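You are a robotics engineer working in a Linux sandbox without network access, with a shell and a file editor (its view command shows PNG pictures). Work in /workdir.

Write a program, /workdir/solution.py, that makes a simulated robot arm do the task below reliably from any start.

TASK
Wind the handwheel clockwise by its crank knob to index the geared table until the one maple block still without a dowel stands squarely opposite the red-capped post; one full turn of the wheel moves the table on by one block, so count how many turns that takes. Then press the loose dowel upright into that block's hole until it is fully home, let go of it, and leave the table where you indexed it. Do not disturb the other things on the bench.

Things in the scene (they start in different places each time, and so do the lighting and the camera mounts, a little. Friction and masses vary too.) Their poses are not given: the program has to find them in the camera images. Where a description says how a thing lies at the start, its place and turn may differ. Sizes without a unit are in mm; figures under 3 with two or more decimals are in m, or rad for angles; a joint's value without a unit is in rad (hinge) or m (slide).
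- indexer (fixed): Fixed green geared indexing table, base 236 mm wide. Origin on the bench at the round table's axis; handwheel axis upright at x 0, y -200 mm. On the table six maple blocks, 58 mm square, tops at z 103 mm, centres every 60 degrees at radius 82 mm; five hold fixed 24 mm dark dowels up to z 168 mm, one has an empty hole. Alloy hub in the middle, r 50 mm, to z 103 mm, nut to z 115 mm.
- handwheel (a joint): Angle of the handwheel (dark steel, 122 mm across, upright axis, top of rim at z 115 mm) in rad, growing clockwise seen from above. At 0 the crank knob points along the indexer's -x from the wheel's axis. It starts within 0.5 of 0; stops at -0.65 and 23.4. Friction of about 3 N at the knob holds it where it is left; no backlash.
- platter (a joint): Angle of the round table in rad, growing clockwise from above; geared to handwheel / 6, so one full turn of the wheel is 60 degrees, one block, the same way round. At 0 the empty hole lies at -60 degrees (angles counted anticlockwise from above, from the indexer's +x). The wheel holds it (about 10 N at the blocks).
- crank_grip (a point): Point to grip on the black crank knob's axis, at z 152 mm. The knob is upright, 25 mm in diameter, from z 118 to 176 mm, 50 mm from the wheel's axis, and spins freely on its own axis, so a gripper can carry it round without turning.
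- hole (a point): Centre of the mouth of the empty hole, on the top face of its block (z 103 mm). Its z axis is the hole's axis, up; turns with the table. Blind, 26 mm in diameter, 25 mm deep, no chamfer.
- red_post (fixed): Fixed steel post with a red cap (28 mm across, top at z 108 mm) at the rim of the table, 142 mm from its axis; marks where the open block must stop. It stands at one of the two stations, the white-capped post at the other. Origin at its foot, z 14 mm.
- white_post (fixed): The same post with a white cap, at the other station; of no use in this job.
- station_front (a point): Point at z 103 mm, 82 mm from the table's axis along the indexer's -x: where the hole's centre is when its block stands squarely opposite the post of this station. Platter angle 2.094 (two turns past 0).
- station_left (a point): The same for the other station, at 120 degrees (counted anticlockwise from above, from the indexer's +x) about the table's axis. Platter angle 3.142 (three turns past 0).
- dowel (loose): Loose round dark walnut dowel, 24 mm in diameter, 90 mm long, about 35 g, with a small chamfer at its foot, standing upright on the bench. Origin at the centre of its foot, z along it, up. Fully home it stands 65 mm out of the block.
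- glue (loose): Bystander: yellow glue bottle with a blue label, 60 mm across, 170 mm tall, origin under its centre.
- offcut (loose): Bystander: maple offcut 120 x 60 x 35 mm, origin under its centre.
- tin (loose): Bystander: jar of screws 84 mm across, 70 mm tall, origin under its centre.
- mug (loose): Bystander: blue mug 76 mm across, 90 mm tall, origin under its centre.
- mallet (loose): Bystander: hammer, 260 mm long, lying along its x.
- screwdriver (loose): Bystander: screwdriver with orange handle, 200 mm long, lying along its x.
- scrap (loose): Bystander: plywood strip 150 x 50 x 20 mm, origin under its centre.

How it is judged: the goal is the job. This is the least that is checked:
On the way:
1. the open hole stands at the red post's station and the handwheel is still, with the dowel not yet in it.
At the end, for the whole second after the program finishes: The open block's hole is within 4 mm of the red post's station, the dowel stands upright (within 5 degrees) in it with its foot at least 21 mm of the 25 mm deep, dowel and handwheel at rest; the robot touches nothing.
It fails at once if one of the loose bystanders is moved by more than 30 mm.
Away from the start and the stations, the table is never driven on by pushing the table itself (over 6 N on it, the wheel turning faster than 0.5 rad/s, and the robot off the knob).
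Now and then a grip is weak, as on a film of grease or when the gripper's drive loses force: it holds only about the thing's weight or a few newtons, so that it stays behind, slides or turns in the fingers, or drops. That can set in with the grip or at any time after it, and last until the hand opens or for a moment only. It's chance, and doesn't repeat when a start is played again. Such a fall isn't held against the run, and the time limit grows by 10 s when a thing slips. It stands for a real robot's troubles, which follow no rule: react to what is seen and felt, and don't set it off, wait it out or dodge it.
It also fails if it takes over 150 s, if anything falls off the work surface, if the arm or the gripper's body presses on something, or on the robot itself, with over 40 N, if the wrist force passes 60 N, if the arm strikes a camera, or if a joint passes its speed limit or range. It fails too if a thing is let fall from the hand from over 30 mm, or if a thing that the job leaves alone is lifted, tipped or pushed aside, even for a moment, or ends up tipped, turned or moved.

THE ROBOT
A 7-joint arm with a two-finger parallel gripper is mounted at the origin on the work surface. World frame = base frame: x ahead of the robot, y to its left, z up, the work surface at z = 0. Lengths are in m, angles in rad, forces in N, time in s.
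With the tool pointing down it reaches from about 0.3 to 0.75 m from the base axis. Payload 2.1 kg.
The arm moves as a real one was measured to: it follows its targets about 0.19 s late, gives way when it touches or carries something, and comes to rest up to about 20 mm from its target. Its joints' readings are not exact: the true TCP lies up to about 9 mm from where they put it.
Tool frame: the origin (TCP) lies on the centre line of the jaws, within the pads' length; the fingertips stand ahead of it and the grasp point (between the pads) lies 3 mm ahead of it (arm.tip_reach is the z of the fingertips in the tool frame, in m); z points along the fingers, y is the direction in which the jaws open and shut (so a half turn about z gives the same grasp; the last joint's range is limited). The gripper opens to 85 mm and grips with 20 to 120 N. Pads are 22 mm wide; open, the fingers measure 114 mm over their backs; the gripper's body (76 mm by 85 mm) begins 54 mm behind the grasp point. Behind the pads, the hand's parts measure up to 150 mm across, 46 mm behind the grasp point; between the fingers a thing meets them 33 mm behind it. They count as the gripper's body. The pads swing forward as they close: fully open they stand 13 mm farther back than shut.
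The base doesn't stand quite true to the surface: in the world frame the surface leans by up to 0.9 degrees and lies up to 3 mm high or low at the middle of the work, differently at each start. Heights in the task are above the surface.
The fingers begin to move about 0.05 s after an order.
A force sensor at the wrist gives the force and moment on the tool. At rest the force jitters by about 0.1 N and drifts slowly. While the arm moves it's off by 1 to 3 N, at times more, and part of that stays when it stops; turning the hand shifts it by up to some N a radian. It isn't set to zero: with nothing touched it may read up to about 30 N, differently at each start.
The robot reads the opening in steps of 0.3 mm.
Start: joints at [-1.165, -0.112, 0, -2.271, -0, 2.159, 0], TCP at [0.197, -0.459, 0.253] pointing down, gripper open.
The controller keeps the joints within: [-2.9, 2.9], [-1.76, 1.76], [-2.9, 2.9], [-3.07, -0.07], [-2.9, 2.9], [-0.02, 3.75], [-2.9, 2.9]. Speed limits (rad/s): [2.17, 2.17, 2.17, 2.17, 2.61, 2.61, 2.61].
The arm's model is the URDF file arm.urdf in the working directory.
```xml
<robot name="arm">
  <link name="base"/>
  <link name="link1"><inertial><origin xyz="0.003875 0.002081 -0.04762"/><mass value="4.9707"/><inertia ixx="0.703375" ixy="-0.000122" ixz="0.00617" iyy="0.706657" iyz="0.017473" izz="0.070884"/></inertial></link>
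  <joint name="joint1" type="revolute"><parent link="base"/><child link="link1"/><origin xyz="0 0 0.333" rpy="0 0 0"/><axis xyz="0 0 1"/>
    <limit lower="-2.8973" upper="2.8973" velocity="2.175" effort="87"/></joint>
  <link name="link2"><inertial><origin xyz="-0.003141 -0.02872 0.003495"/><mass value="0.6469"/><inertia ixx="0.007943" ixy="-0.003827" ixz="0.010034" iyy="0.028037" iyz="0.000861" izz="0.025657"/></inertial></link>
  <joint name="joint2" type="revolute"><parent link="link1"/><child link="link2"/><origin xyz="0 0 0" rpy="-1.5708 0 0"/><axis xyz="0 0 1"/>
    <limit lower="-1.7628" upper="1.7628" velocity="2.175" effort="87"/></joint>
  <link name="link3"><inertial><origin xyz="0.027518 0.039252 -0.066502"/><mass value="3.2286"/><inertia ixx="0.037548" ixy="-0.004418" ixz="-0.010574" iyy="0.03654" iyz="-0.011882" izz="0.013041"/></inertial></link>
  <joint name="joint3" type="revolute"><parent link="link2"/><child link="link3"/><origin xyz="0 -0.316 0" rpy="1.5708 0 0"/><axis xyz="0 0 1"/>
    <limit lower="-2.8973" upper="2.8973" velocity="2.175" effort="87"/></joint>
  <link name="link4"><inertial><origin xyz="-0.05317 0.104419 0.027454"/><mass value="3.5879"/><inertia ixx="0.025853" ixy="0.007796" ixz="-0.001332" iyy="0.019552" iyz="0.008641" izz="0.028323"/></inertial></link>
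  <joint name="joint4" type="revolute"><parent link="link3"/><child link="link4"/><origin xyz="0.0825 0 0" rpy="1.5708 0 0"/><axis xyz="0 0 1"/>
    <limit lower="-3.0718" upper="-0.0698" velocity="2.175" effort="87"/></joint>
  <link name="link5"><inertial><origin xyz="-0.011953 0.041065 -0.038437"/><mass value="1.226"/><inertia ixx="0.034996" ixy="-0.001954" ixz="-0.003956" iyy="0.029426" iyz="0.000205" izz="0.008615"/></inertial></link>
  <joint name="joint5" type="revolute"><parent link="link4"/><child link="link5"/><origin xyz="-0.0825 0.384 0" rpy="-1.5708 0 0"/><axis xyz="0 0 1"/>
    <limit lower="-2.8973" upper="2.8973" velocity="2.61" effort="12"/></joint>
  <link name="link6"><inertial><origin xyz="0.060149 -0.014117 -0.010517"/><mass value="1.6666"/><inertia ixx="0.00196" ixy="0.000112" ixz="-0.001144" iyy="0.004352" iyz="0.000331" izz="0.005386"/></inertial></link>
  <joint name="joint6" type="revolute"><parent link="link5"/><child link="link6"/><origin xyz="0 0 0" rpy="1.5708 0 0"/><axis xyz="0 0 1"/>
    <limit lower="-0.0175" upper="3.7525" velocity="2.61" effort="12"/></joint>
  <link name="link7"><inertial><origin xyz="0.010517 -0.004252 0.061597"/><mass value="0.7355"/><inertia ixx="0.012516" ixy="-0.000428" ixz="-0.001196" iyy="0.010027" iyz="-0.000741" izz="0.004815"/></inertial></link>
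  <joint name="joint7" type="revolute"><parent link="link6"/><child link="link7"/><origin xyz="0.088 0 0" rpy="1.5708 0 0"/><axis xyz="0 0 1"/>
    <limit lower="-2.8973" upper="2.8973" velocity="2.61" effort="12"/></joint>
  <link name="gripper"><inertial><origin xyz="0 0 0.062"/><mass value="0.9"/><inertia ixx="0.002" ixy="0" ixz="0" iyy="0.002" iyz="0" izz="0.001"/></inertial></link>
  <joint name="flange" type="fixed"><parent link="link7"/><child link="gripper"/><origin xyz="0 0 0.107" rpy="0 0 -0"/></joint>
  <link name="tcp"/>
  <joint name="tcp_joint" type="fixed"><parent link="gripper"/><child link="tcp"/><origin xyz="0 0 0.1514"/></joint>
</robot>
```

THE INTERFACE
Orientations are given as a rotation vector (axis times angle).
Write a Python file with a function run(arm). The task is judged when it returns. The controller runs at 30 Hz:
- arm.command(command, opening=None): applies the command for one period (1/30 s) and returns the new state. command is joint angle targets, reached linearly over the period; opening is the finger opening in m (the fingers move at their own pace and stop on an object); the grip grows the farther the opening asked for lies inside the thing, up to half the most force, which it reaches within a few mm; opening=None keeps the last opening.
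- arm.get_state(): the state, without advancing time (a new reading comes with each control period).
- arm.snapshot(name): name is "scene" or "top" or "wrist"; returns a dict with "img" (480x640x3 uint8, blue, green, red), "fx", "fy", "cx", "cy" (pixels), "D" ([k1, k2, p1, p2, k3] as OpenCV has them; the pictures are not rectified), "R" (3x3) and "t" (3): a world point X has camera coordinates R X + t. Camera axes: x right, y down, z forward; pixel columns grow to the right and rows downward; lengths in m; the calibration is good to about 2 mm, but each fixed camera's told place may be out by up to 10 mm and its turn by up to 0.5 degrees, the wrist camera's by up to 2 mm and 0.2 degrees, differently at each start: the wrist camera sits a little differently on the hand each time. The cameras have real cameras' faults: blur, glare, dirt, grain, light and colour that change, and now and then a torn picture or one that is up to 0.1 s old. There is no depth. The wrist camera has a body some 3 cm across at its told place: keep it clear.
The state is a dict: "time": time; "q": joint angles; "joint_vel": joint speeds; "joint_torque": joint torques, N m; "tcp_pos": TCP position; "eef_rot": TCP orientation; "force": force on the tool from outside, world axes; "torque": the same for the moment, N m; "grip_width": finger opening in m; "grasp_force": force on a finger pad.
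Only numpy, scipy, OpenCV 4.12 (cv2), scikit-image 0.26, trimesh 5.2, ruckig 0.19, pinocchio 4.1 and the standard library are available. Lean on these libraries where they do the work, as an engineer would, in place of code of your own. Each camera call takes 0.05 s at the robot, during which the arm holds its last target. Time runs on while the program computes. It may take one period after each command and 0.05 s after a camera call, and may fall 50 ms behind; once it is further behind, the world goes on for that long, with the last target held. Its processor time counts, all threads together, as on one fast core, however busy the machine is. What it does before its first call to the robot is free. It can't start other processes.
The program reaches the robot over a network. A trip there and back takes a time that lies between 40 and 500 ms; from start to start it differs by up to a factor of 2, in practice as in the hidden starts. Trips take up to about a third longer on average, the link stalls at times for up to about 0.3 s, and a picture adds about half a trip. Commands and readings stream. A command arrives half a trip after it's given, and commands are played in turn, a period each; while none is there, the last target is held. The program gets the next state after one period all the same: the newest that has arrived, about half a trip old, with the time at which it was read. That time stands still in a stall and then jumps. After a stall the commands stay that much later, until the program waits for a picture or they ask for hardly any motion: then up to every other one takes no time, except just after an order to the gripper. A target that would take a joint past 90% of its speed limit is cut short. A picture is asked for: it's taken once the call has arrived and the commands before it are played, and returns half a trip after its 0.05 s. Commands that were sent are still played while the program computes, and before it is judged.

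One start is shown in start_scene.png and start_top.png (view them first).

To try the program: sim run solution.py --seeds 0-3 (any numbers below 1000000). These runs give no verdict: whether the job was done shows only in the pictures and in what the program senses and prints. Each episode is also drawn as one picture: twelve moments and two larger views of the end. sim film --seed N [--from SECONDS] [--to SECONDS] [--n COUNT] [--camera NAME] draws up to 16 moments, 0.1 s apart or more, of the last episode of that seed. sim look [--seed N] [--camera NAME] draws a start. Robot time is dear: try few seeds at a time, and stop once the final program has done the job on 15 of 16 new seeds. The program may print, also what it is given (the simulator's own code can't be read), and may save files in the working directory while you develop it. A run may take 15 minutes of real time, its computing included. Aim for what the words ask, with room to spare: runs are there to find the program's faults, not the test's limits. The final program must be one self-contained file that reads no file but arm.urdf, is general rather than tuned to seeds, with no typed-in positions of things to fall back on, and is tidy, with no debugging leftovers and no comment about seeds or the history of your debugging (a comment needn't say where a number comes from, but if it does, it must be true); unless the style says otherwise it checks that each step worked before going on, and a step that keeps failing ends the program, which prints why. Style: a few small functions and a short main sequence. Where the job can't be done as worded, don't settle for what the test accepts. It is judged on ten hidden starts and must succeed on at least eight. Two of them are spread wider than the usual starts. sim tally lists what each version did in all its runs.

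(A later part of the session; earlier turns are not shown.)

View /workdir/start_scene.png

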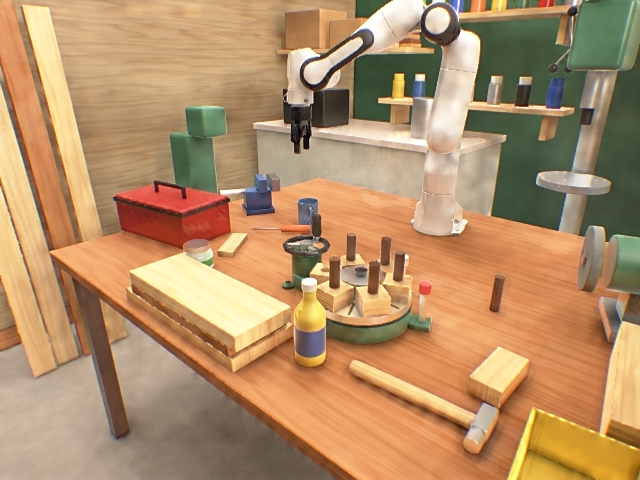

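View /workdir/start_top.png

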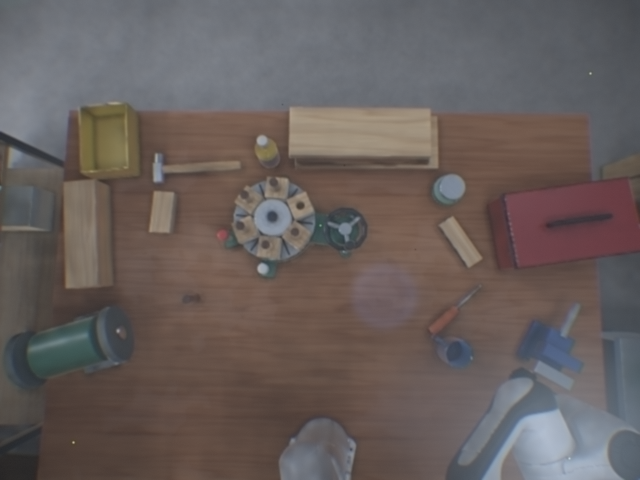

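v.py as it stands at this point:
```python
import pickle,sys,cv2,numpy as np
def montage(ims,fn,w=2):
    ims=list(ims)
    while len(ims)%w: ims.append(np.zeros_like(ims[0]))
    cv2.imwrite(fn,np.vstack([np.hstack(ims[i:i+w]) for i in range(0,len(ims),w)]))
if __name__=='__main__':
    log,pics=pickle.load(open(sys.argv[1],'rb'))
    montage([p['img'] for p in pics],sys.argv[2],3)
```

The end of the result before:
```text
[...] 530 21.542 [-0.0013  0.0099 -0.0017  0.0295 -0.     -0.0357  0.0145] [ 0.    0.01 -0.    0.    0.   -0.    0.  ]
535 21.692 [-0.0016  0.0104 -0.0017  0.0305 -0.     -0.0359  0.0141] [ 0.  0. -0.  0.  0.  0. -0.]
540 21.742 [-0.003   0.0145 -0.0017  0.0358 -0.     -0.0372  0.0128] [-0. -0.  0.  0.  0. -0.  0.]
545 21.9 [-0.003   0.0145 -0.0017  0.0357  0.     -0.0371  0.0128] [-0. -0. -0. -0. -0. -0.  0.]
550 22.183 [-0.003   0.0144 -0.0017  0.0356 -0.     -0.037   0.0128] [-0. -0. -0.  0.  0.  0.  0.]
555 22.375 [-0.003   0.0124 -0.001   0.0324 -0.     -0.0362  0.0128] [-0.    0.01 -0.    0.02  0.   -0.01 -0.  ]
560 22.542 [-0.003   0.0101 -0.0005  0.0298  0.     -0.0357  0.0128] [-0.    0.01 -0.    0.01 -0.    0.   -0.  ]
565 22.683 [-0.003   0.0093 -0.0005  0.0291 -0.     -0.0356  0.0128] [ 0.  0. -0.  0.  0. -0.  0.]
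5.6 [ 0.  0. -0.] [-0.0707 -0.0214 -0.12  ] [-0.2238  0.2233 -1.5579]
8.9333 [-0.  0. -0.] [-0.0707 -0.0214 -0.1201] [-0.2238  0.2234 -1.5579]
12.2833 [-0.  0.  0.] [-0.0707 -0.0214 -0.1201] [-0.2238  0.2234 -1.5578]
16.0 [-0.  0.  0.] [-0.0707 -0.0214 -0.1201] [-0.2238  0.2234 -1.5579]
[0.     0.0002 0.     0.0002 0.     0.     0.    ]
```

```bash
cd /workdir; for s in $(seq 10 33); do sim look --seed $s --camera top; done > looks.txt; python - <<'E'
import cv2
from v import montage
f=[l.split()[-1] for l in open('looks.txt')]
montage([cv2.imread(x)[90:400,100:520] for x in f],'m0.png',4)
E
```

View /workdir/m0.png

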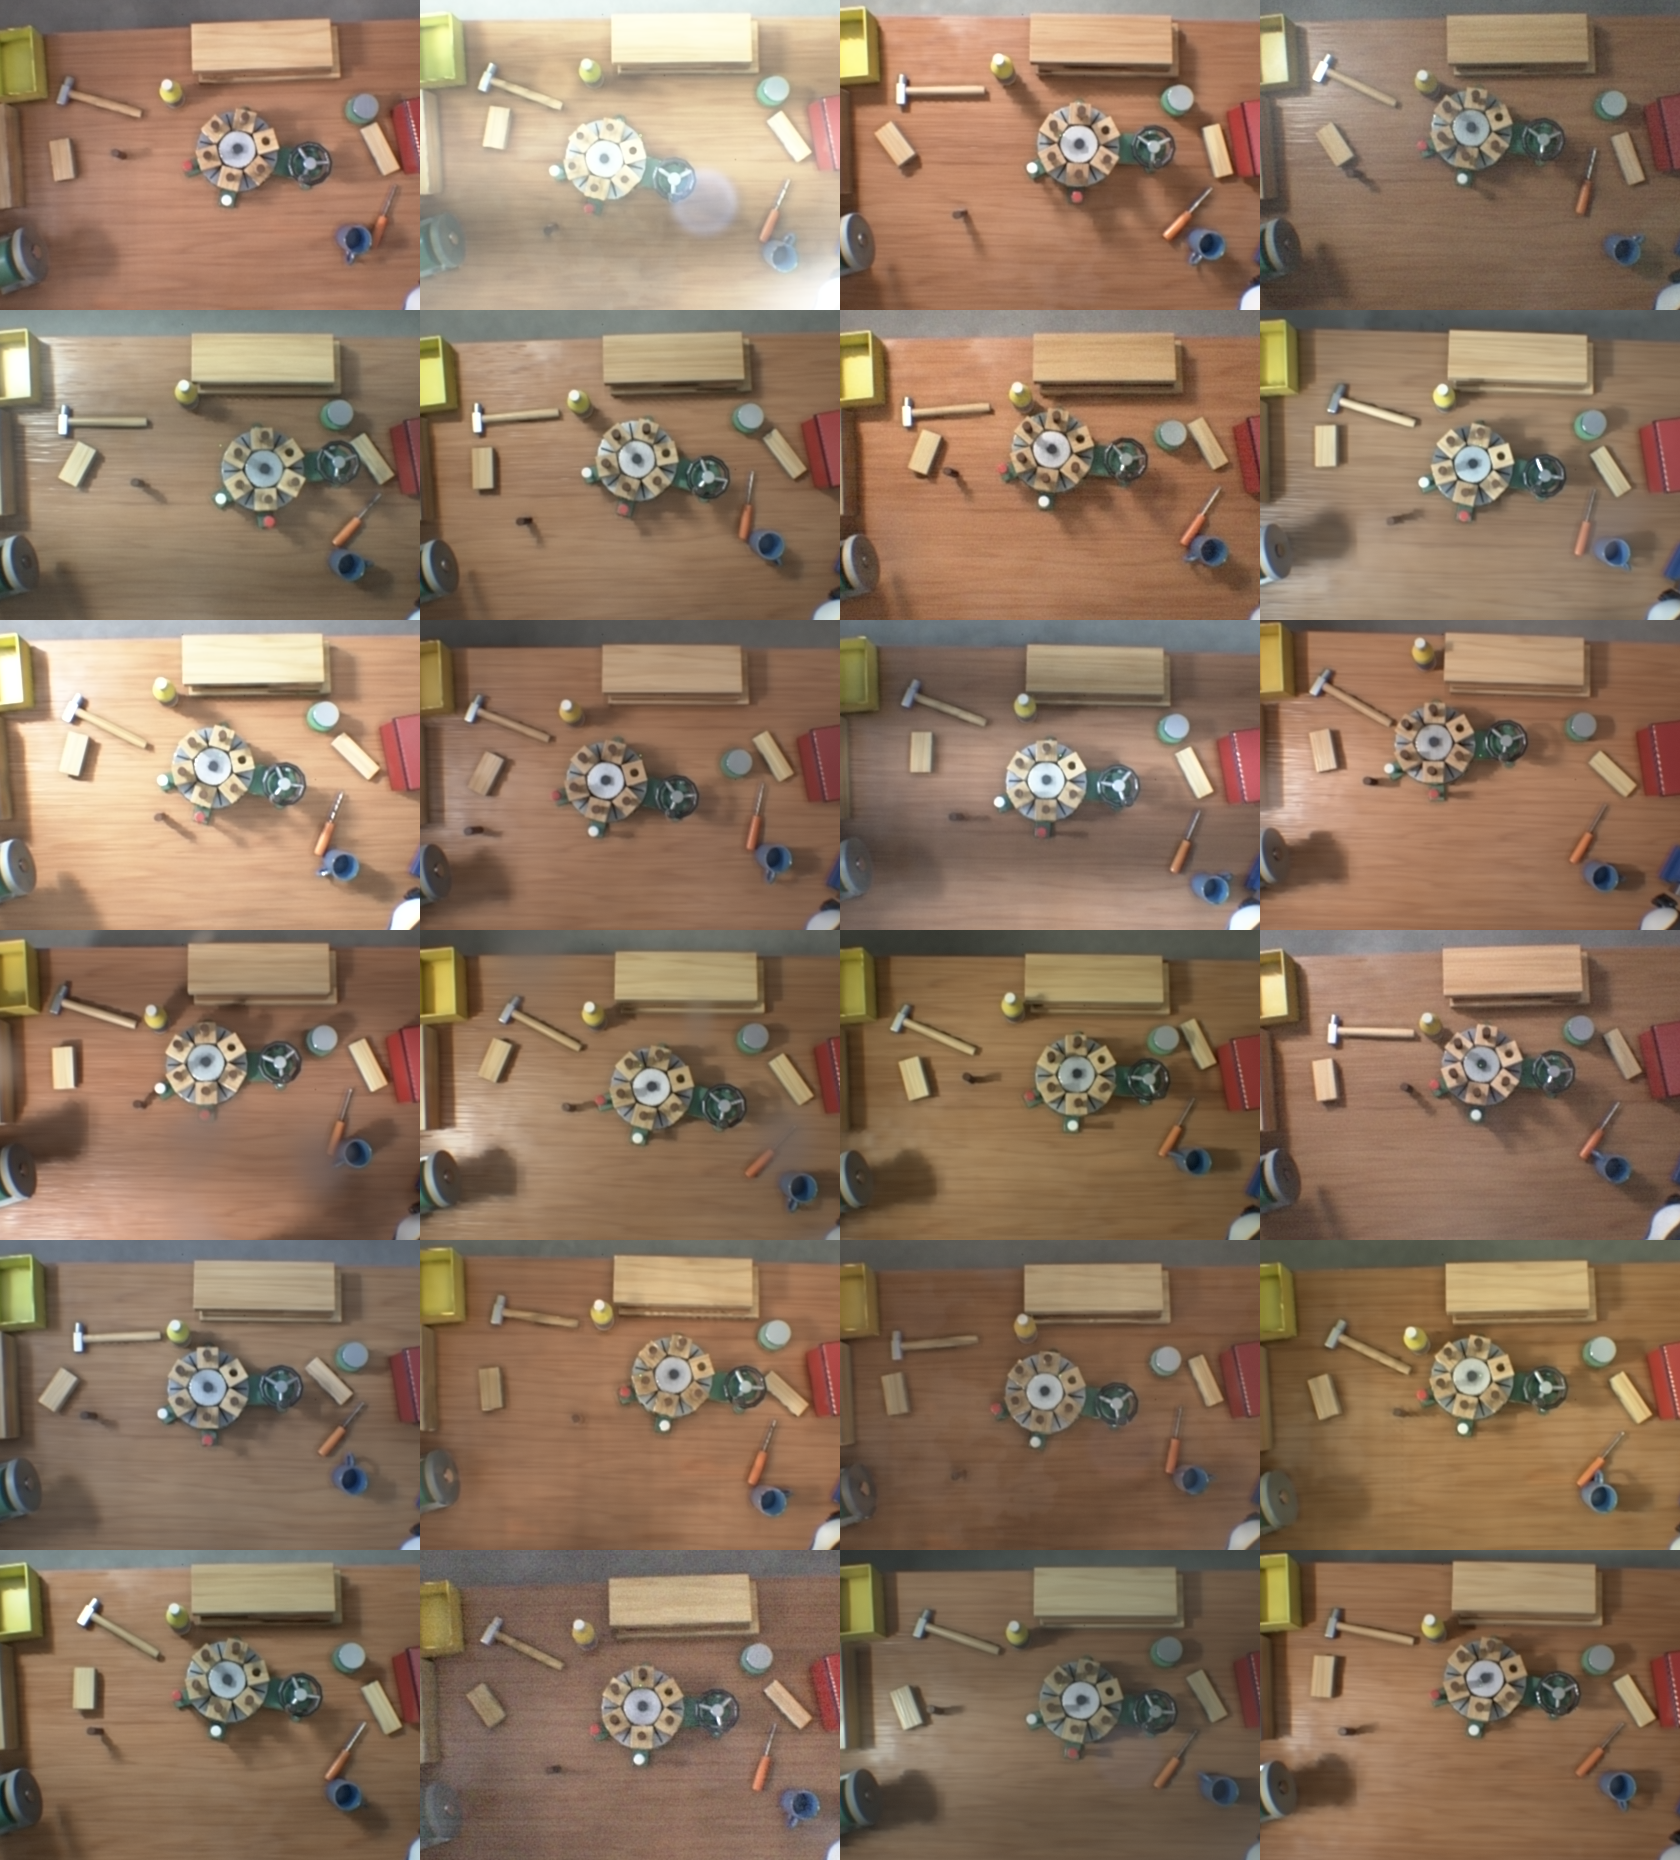

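```bash
cd /workdir; cat > vis.py <<'E'
import cv2
import numpy as np
from scipy.optimize import least_squares
from scipy.spatial.transform import Rotation

UP = np.array([0.0, 0.0, 1.0])
BLOCK_Z, BLOCK_HALF, PITCH_R, HUB_R = 0.103, 0.029, 0.082, 0.050
HOLE_R, HOLE_DEPTH, HOLE_AT_ZERO = 0.013, 0.025, np.radians(-60)
DOWEL_R, DOWEL_LEN, PEG_TOP = 0.012, 0.090, 0.168
CAP_R, CAP_Z, POST_R = 0.014, 0.108, 0.142
STATIONS = np.radians([180, 120])
WHEEL_AXIS, RIM_OUT, RIM_IN, RIM_Z = np.array([0.0, -0.2, 0.0]), 0.060, 0.048, 0.109
CRANK_R, KNOB_R, KNOB_FOOT, KNOB_TOP, KNOB_GRIP = 0.050, 0.0125, 0.118, 0.176, 0.152
GEAR = 6

def polar(radius, angle, z=0.0):
    return np.stack(np.broadcast_arrays(radius * np.cos(angle), radius * np.sin(angle), z), -1)

def unit(v):
    return v / (np.linalg.norm(v, axis=-1, keepdims=True) + 1e-12)

def circle(centre, radius, count):
    a = np.arange(count) * 2 * np.pi / count
    return np.stack([centre + polar(radius, a), polar(1.0, a + np.pi / 2)], 1)

def line(a, b, count):
    points = np.linspace(a, b, count + 2)[1:-1]
    return np.stack([points, np.broadcast_to(unit(b - a), points.shape)], 1)

def flanks(foot, radius, length, eye, count):
    d = eye - foot
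    spread = np.arccos(min(radius / (np.hypot(d[0], d[1]) + 1e-9), 1.0))
    sides = foot + polar(radius, np.arctan2(d[1], d[0]) + np.array([-spread, spread]))
    return np.concatenate([line(s, s + length * UP, count) for s in sides])

def behind(points, eye, foot, radius, length):
    """Which points does an upright cylinder hide from the eye?"""
    ray = eye - points
    flat = ray[:, :2]
    s = np.sum((foot[:2] - points[:, :2]) * flat, 1) / (np.sum(flat**2, 1) + 1e-12)
    ends = np.sort([(foot[2] - points[:, 2]) / ray[:, 2], (foot[2] + length - points[:, 2]) / ray[:, 2]], 0)
    s = np.clip(np.clip(s, *ends), 0, 1)
    near = points + s[:, None] * ray - foot
    return (np.hypot(near[:, 0], near[:, 1]) < radius) & (np.abs(near[:, 2] - length / 2) < length / 2 + 1e-6)

class View:
    def __init__(self, shot):
        self.K = np.array([[shot['fx'], 0, shot['cx']], [0, shot['fy'], shot['cy']], [0, 0, 1]])
        self.R, self.t = shot['R'], shot['t']
        self.eye = -self.R.T @ self.t
        self.img = cv2.GaussianBlur(cv2.undistort(shot['img'], self.K, shot['D']).astype(np.float32), (0, 0), 0.8)
        self.mask = cv2.erode(cv2.undistort(np.full((480,640),255,np.uint8), self.K, shot['D']),np.ones((7,7)),borderValue=0)
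    def project(self, points):
        p = (points @ self.R.T + self.t) @ self.K.T
        return p[..., :2] / p[..., 2:]
    def project_edges(self, edges):
        uv = self.project(edges[..., 0, :])
        along = unit(self.project(edges[..., 0, :] + 1e-4 * edges[..., 1, :]) - uv)
        return uv, along
def sample(img, uv):
    flat = uv.reshape(-1, uv.shape[-2], 2).astype(np.float32)
    return cv2.remap(img, flat, None, cv2.INTER_LINEAR).reshape(uv.shape[:-1] + img.shape[2:])

def edge_field(img, blur):
    gx, gy = cv2.Scharr(img, cv2.CV_32F, 1, 0), cv2.Scharr(img, cv2.CV_32F, 0, 1)
    xx, yy, xy = ((a * b).sum(2) for a, b in ((gx, gx), (gy, gy), (gx, gy)))
    power = xx + yy
    field = np.dstack([yy - xx, -2 * xy]) / (power + 4 * np.median(power) + 1)[..., None]
    return cv2.GaussianBlur(field, (0, 0), blur)
E
cat > a2.py <<'E'
import pickle; from vis import *; from v import montage
# plane-rectified zooms to read off geometry
ims=[]
for f,k,z in [(0,2,.109),(1,2,.109),(2,2,.109),(0,4,.103),(1,4,.103),(2,4,.103)]:
    log,pics=pickle.load(open(f'd/p1_{f}.pkl','rb')); v=View(pics[k])
    c={(0,2):(292,248),(1,2):(210,405),(2,2):(302,310),(0,4):(272,192),(1,4):(158,315),(2,4):(295,240)}[f,k]
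    r=v.R.T@np.linalg.inv(v.K)@[*c,1]; P=v.eye+r*(z-v.eye[2])/r[2]; print(P)
    s=0.00025 if k==2 else 0.0005
    g=(np.arange(600)-300)*s; X,Y=np.meshgrid(g,g)
    im=sample(v.img,v.project(P+np.dstack([Y,X,0*X]))).astype(np.uint8); ims.append(im)
montage(ims,'m0.png',3)
E
python a2.py
```

View /workdir/m0.png

```text
[ 0.50026177 -0.14932198  0.109     ]
[ 0.65800958 -0.23118485  0.109     ]
[ 0.55890648 -0.14228997  0.109     ]
[0.55026865 0.04531614 0.103     ]
[ 0.6368584  -0.03146817  0.103     ]
[0.58172328 0.05930697 0.103     ]
```

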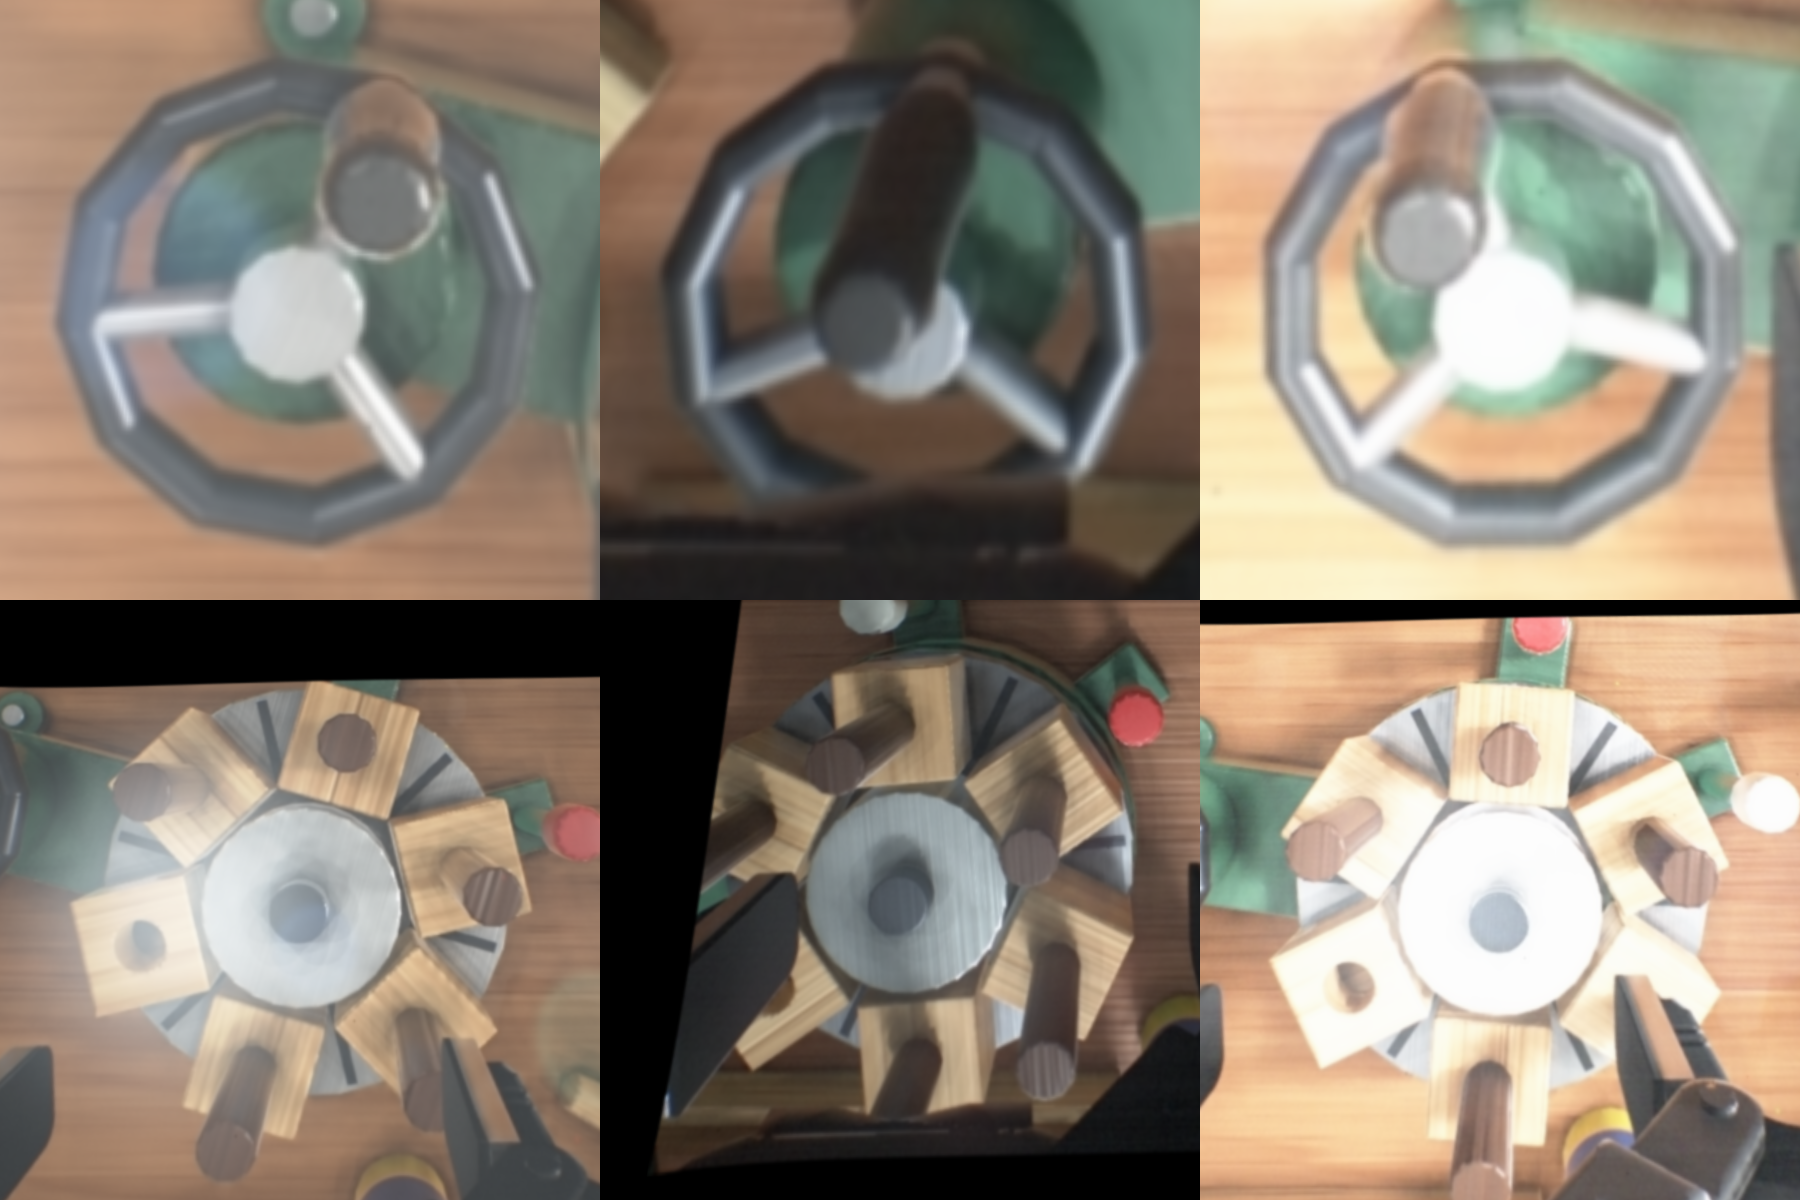

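```bash
cd /workdir; cat > vis.py <<'E'
import cv2
import numpy as np
import pinocchio as pin
from ruckig import InputParameter, Ruckig, Trajectory
from scipy.optimize import least_squares
from scipy.spatial.transform import Rotation
from skimage.feature import peak_local_max

# The indexer and the dowel, in m and rad.
BLOCK_Z, BLOCK_HALF, PITCH_R, HUB_R, NUT_R, NUT_Z = 0.103, 0.029, 0.082, 0.050, 0.014, 0.115
HOLE_R, HOLE_DEPTH, HOLE_AT_ZERO = 0.013, 0.025, np.radians(-60)
DOWEL_R, DOWEL_LEN, PEG_TOP = 0.012, 0.090, 0.168
CAP_R, CAP_Z, POST_R, STATIONS = 0.014, 0.108, 0.142, np.radians([180, 120])
WHEEL_AXIS, GEAR = np.array([0.0, -0.2, 0.0]), 6
RIM_OUT, RIM_IN, RIM_Z, BOSS_R, SPOKE_HALF = 0.061, 0.047, 0.108, 0.016, 0.004
CRANK_R, KNOB_R, KNOB_FOOT, KNOB_TOP, KNOB_GRIP = 0.050, 0.0125, 0.118, 0.176, 0.152
UP = np.array([0.0, 0.0, 1.0])


class Failure(Exception):
    """A step that cannot be completed; the message says why."""


# ---------------------------------------------------------------- geometry
# An edge sample is a pair (point, direction); an outline is an array of them.

def polar(radius, angle, z=0.0):
    return np.stack(np.broadcast_arrays(radius * np.cos(angle), radius * np.sin(angle), z), -1)


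def unit(v):
    return v / (np.linalg.norm(v, axis=-1, keepdims=True) + 1e-12)


def bearing(v):
    return np.arctan2(v[1], v[0])


def wrap(angle):
    return (angle + np.pi) % (2 * np.pi) - np.pi


def circle(centre, radius, count):
    angles = np.arange(count) * 2 * np.pi / count
    return np.stack([centre + polar(radius, angles), polar(1.0, angles + np.pi / 2)], 1)


def lines(starts, ends, count):
    share = (np.arange(count)[:, None, None] + 0.5) / count
    points = starts + share * (ends - starts)
    return np.stack([points, np.broadcast_to(unit(ends - starts), points.shape)], 2).reshape(-1, 2, 3)


def polygon(corners, count):
    return lines(corners, np.roll(corners, 1, 0), count)


def flanks(foot, radius, length, eye, count):
    """The two silhouette lines of an upright cylinder."""
    spread = np.arccos(min(radius / (np.linalg.norm((eye - foot)[:2]) + 1e-9), 1.0))
    sides = foot + polar(radius, bearing(eye - foot) + np.array([-spread, spread]))
    return lines(sides, sides + length * UP, count)


def hidden_by(points, eye, foot, radius, length):
    """Which points an upright cylinder hides from the eye."""
    start, ray = points - foot, eye - points
    closest = -np.sum(start[:, :2] * ray[:, :2], 1) / (np.sum(ray[:, :2] ** 2, 1) + 1e-12)
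    span = np.sort([-start[:, 2] / ray[:, 2], (length - start[:, 2]) / ray[:, 2]], 0)
    near = start + np.clip(closest, *np.maximum(span, 0))[:, None] * ray
    return (np.hypot(near[:, 0], near[:, 1]) < radius) & (span[1] > 1e-6)


class Body:
    """A rigid thing. Its parameters begin with x, y, z, yaw and the tilts about x and y."""

    def __init__(self, params):
        self.params = np.array(params, float)
        self.origin, self.yaw = self.params[:3], self.params[3]
        self.R = Rotation.from_euler("zyx", self.params[[3, 5, 4]]).as_matrix()

    def to_world(self, points):
        return points @ self.R.T + self.origin

    def to_local(self, points):
        return (points - self.origin) @ self.R

    def outline(self, eye):
        """Edge samples in the world, and which of them the eye can see."""
        edges, visible = self.local_outline(self.to_local(eye))
        return np.stack([self.to_world(edges[:, 0]), edges[:, 1] @ self.R.T], 1), visible


class Indexer(Body):
    """The indexer; its seventh parameter is the handwheel's angle."""

    @property
    def wheel(self):
        return self.params[6]

    def hole(self):
        return self.to_world(polar(PITCH_R, HOLE_AT_ZERO - self.wheel / GEAR, BLOCK_Z))

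    def knob(self, wheel):
        return self.to_world(WHEEL_AXIS + polar(CRANK_R, np.pi - wheel, KNOB_GRIP))

    def local_outline(self, eye):
        blocks = HOLE_AT_ZERO - self.wheel / GEAR + np.arange(6) * np.pi / 3
        centres = polar(PITCH_R, blocks, BLOCK_Z)
        corners = np.pi / 4 + np.arange(4) * np.pi / 2
        rim = np.pi - self.wheel + np.arange(12) * np.pi / 6
        parts = [circle(BLOCK_Z * UP, HUB_R, 48), circle(NUT_Z * UP, NUT_R, 12), circle(centres[0], HOLE_R, 24),
                 circle(WHEEL_AXIS + NUT_Z * UP, BOSS_R, 12)]
        parts += [polygon(c + polar(BLOCK_HALF * 2 ** 0.5, a + corners), 7) for c, a in zip(centres, blocks)]
        parts += [circle(cap, CAP_R, 16) for cap in polar(POST_R, STATIONS, CAP_Z)]
        parts += [polygon(WHEEL_AXIS + polar(r, rim, RIM_Z), 3) for r in (RIM_OUT, RIM_IN)]
        for side in (-SPOKE_HALF, SPOKE_HALF):
            root = WHEEL_AXIS + polar(side, rim[::4] + np.pi / 2, RIM_Z)
            parts.append(lines(root + polar(0.020, rim[::4]), root + polar(0.044, rim[::4]), 4))
        pillars = [(c, DOWEL_R, PEG_TOP - BLOCK_Z) for c in centres[1:]]
        pillars.append((WHEEL_AXIS + polar(CRANK_R, rim[0], KNOB_FOOT), KNOB_R, KNOB_TOP - KNOB_FOOT))
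        flat = np.concatenate(parts)
        visible = ~np.any([hidden_by(flat[:, 0], eye, foot, r + 0.002, h) for foot, r, h in pillars], 0)
        upright = np.concatenate([flanks(foot, r, h, eye, 5) for foot, r, h in pillars]
                                 + [circle(foot + h * UP, r, 14) for foot, r, h in pillars[:-1]])
        return np.concatenate([flat, upright]), np.concatenate([visible, np.ones(len(upright), bool)])


class Dowel(Body):
    """The loose dowel, with its origin at the centre of its foot."""

    @property
    def axis(self):
        return self.R[:, 2]

    def at(self, height):
        return self.origin + height * self.axis

    def local_outline(self, eye):
        edges = np.concatenate([circle(0 * UP, DOWEL_R, 36), circle(DOWEL_LEN * UP, DOWEL_R, 36),
                                flanks(0 * UP, DOWEL_R, DOWEL_LEN, eye, 24)])
        return edges, ~hidden_by(edges[:, 0], eye, 0 * UP, DOWEL_R - 0.0003, DOWEL_LEN)


# ---------------------------------------------------------------- vision

def sample(img, uv):
    """Bilinear samples of an image; zero outside it."""
    grid = uv.reshape(len(uv), -1, 2).astype(np.float32)
    return cv2.remap(img, grid, None, cv2.INTER_LINEAR).reshape(uv.shape[:-1] + img.shape[2:])


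class View:
    """A rectified picture, its camera, and a mask of the pixels that show the scene."""

    def __init__(self, shot):
        self.K = np.array([[shot["fx"], 0, shot["cx"]], [0, shot["fy"], shot["cy"]], [0, 0, 1]])
        self.R, self.t = shot["R"], shot["t"]
        self.eye = -self.R.T @ self.t
        rectified = cv2.undistort(np.dstack([shot["img"], np.full((480, 640), 255, np.uint8)]), self.K, shot["D"])
        self.img = cv2.GaussianBlur(rectified[..., :3].astype(np.float32), (0, 0), 0.8)
        self.mask = cv2.erode((rectified[..., 3] == 255).astype(np.float32), np.ones((9, 9)), borderValue=0)

    def project(self, points):
        p = (points @ self.R.T + self.t) @ self.K.T
        return p[..., :2] / p[..., 2:]

    def project_edges(self, edges):
        """Pixels and unit normals of edge samples."""
        uv = self.project(edges[..., 0, :])
        along = unit(self.project(edges[..., 0, :] + 1e-4 * edges[..., 1, :]) - uv)
        return uv, along[..., ::-1] * [1, -1]

    def hide(self, points):
        """Mask the convex hull of some points."""
        hull = cv2.convexHull(np.clip(self.project(points), -5000, 5000).astype(np.int32))
        cv2.fillConvexPoly(self.mask, hull, 0)


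def double_angle(v):
    return np.stack([v[..., 0] ** 2 - v[..., 1] ** 2, 2 * v[..., 0] * v[..., 1]], -1)


def edge_field(img, mask, blur):
    """Edge normals as double-angle vectors, of length near 1 on any clear edge whatever the light."""
    gradient = np.stack([cv2.Scharr(img, cv2.CV_32F, 1, 0), cv2.Scharr(img, cv2.CV_32F, 0, 1)], -1)
    power = np.sum(gradient ** 2, (2, 3))
    weight = mask / (power + 6 * np.median(power[mask > 0]) + 1)
    return cv2.GaussianBlur(double_angle(gradient).sum(2) * weight[..., None], (0, 0), blur)


def best_match(view, bodies, shifts, blur):
    """Of some bodies, each tried at some shifts, the one whose outline best matches the picture."""
    field = edge_field(view.img, view.mask, blur)
    scores = []
    for body in bodies:
        edges, visible = body.outline(view.eye)
        edges = edges[visible]
        normals = double_angle(view.project_edges(edges)[1])
        scores.append(np.sum(sample(field, view.project(edges[:, 0] + shifts[:, None])) * normals, (1, 2)))
    i, j = np.unravel_index(np.argmax(scores), np.shape(scores))
    params = bodies[i].params.copy()
    params[:3] += shifts[j]
    return type(bodies[i])(params)


def grid(reach, step):
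    ticks = np.arange(-reach, reach + step / 2, step)
    return np.stack(np.meshgrid(ticks, ticks, [0.0], indexing="ij"), -1).reshape(-1, 3)


def find_edges(view, body, reach):
    """For each visible edge sample, the picture's edge within some pixels along its normal."""
    edges, visible = body.outline(view.eye)
    uv, normal = view.project_edges(edges)
    index = np.flatnonzero(visible & (sample(view.mask, uv[None])[0] > 0.99))
    if len(index) < 12:
        raise Failure(f"the {type(body).__name__.lower()} is out of the camera's sight")
    uv, normal = uv[index], normal[index]
    steps = np.arange(-reach - 1, reach + 1.01, 0.5)
    pixels = uv[:, None] + steps[:, None] * normal[:, None]
    profile = sum(sample(view.img, pixels + k * normal[:, None, ::-1] * [1, -1]) for k in (-2, -1, 0, 1, 2)) / 5
    slope = np.linalg.norm(np.gradient(profile, axis=1), axis=2) * (sample(view.mask, pixels) > 0.99)
    peaks = (slope[:, 1:-1] > slope[:, :-2]) & (slope[:, 1:-1] >= slope[:, 2:])
    merit = peaks * slope[:, 1:-1] * np.exp(-0.5 * (steps[1:-1] / (0.7 * reach)) ** 2)
    best = merit.argmax(1) + 1
    before, height, after = (slope[np.arange(len(best)), best + k] for k in (-1, 0, 1))
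    offset = steps[best] + 0.25 * (before - after) / np.minimum(before - 2 * height + after, -1e-6)
    weight = peaks.any(1) * np.minimum(height / (np.median(height) + 1e-6), 1.0)
    return index, uv + np.clip(offset, -reach - 1, reach + 1)[:, None] * normal, normal, weight


def fit(views, guess, sigma, reaches=(7, 4, 2.5, 2)):
    """Fit a body's outline to the edges in some views; sigma says how far the guess may be out.

    Returns the body and the share of its visible outline that lies on an edge."""
    make, sigma, x = type(guess), np.array(sigma), np.zeros(len(sigma))

    def misfit(x, matches):
        body = make(guess.params + x * sigma)
        return np.concatenate([np.sum((view.project(body.outline(view.eye)[0][index, 0]) - uv) * normal, 1)
                               for view, (index, uv, normal, _) in zip(views, matches)])

    for reach in reaches:
        matches = [find_edges(view, make(guess.params + x * sigma), reach) for view in views]
        weight = np.concatenate([match[3] for match in matches])
        start = misfit(x, matches)
        slope = np.stack([(misfit(x + 1e-3 * e, matches) - start) / 1e-3 for e in np.eye(len(x))], 1)

        def cost(step):
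            scaled = (start + slope @ step) / (0.25 * reach)
            return np.r_[weight * np.sign(scaled) * np.sqrt(np.log1p(scaled ** 2)), x + step]

        x = x + least_squares(cost, np.zeros(len(x)), max_nfev=15).x
    return make(guess.params + x * sigma), np.mean((np.abs(misfit(x, matches)) < 1.0) & (weight > 0.3))


def spot_indexer(view):
    """Rough pose of the indexer in a picture from above: its round parts, matched on a plan view."""
    cell, size = 0.002, 700
    plan = np.dstack([*np.meshgrid(np.arange(size), np.arange(size) - size / 2), np.zeros((size, size))])
    plan = plan * cell + BLOCK_Z * UP
    pixels = view.project(plan)
    field = edge_field(sample(view.img, pixels), sample(view.mask, pixels), 0.8)

    def rings(*radii):
        offsets = np.dstack(np.meshgrid(*[np.arange(-40, 41) * cell] * 2))
        band = sum(np.exp(-((np.linalg.norm(offsets, axis=2) - r) / cell) ** 2) for r in radii)
        kernel = double_angle(unit(offsets)) * (band / band.sum())[..., None]
        return sum(cv2.filter2D(field[..., k], -1, kernel[..., k]) for k in (0, 1))

    hub, wheel, cap = rings(HUB_R, NUT_R), rings(RIM_OUT - 0.001, RIM_IN, BOSS_R), rings(CAP_R)
    centres = peak_local_max(hub, min_distance=3, num_peaks=30)
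    yaws = np.radians(np.arange(-180, 180))

    def around(response, radius, angle):
        return sample(response, centres[:, None, ::-1] + polar(radius / cell, yaws + angle)[:, :2])

    score = (hub[tuple(centres.T)][:, None] + around(wheel, np.linalg.norm(WHEEL_AXIS), bearing(WHEEL_AXIS))
             + 0.4 * sum(around(cap, POST_R, station) for station in STATIONS))
    i, j = np.unravel_index(score.argmax(), score.shape)
    return Indexer([*plan[tuple(centres[i])][:2], 0, yaws[j], 0, 0, 0])


def hide_hand(view, state, tip_reach):
    """Mask the two fingers and the palm in a wrist picture."""
    half = state["grip_width"] / 2
    tip = tip_reach - 0.013 * (half / 0.0425) ** 2
    R = Rotation.from_rotvec(state["eef_rot"]).as_matrix()

    def block(*sections):
        corners = [(sx * x, y, z) for x, ys, z in sections for sx in (-1, 1) for y in ys]
        view.hide(np.array(corners) @ R.T + state["tcp_pos"])

    for side in (-1, 1):
        pad = side * np.array([half - 0.002, half + 0.011])
        links = side * np.array([half - 0.002, half + 0.026])
        block((0.013, pad, tip + 0.003), (0.013, pad, tip - 0.040))
        block((0.016, links, tip - 0.030), (0.022, side * np.array([0.005, 0.075]), -0.050))
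    block((0.040, (-0.045, 0.045), -0.050), (0.022, (-0.045, 0.045), -0.035))
E
cat > dbg.py <<'E'
import cv2,numpy as np
def draw(view,*bodies,z=1):
    im=view.img*(0.55+0.45*view.mask[...,None]); im=cv2.resize(im.clip(0,255).astype(np.uint8),None,fx=z,fy=z)
    for b in bodies:
        e,v=b.outline(view.eye)
        for p in view.project(e[v,0]):
            if abs(p).max()<2000: cv2.circle(im,tuple(((p+.5)*z*16-8).astype(int)),14,(0,255,0),-1,cv2.LINE_AA,4)
    return im
E
cat > a3.py <<'E'
import pickle,time; from vis import *; from v import montage; from dbg import draw
np.set_printoptions(precision=4,suppress=True,linewidth=200)
ims=[]
for f in range(3):
    log,pics=pickle.load(open(f'd/p1_{f}.pkl','rb'))
    t=time.process_time(); top=View(pics[0]); g=spot_indexer(top); print(g.params,time.process_time()-t)
    ims.append(draw(top,g))
    for k in (3,4,2):
        t=time.process_time()
        v=View(pics[k]); hide_hand(v,pics[k]['state'],0.022)
        if k==3:
            g=best_match(v,[Indexer(g.params+[0,0,0,dy,0,0,w]) for dy in (-.03,0,.03) for w in np.arange(-.5,.51,.125)],grid(.03,.003),2)
            print(' bm',g.params,time.process_time()-t)
        g,q=fit([v],g,[.005,.005,.005,.03,.01,.01,.2]); print(g.params,q,g.hole(),time.process_time()-t)
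        ims.append(draw(v,g))
montage(ims,'m0.png',4)
E
python a3.py
```

View /workdir/m0.png

```text
[ 0.55    0.054   0.     -0.2618  0.      0.      0.    ] 0.3062250500000001
 bm [ 0.553   0.045   0.     -0.2618  0.      0.      0.125 ] 0.5407919620000001
[ 0.5551  0.0451  0.0019 -0.2628 -0.0007 -0.0135  0.157 ] 0.6852300242130751 [ 0.5728 -0.0346  0.1052] 0.64705634
[ 0.5557  0.0456  0.001  -0.2583 -0.0004 -0.0193  0.1847] 0.6224489795918368 [ 0.5728 -0.0341  0.1044] 0.1247517229999997
[ 0.5538  0.0429  0.0021 -0.2602 -0.0054 -0.0202  0.1839] 0.6428571428571429 [ 0.5706 -0.0363  0.1059] 0.10638127999999991
[ 0.616  -0.008   0.      0.1222  0.      0.      0.    ] 0.25544454100000014
 bm [ 0.631  -0.029   0.      0.1222  0.      0.      0.25  ] 0.5008406830000003
[ 0.6339 -0.0299  0.002   0.121  -0.0076 -0.0156  0.2978] 0.6008403361344538 [ 0.6783 -0.0971  0.1062] 0.5969018740000003
[ 0.6344 -0.0281  0.0033  0.1306 -0.0027 -0.0215  0.3236] 0.5447761194029851 [ 0.6785 -0.0955  0.1075] 0.10126209899999994
[ 0.633  -0.0281  0.0027  0.1225  0.0047 -0.0187  0.2612] 0.5882352941176471 [ 0.6775 -0.0962  0.1062] 0.09753970800000022
[ 0.58    0.066   0.     -0.1571  0.      0.      0.    ] 0.2988970580000001
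 bm [ 0.586   0.057   0.     -0.1271  0.      0.     -0.375 ] 0.5142339120000003
[ 0.587   0.0573  0.0079 -0.1388 -0.0092 -0.0129 -0.39  ] 0.690176322418136 [ 0.6213 -0.0156  0.112 ] 0.6177166010000001
[ 0.5871  0.0591  0.0064 -0.1357 -0.0039 -0.0142 -0.3926] 0.5918367346938775 [ 0.6215 -0.0142  0.1102] 0.11021608199999999
[ 0.5834  0.0552  0.0061 -0.1462 -0.0164 -0.0019 -0.4496] 0.6190476190476191 [ 0.619  -0.0169  0.1103] 0.110777648
```

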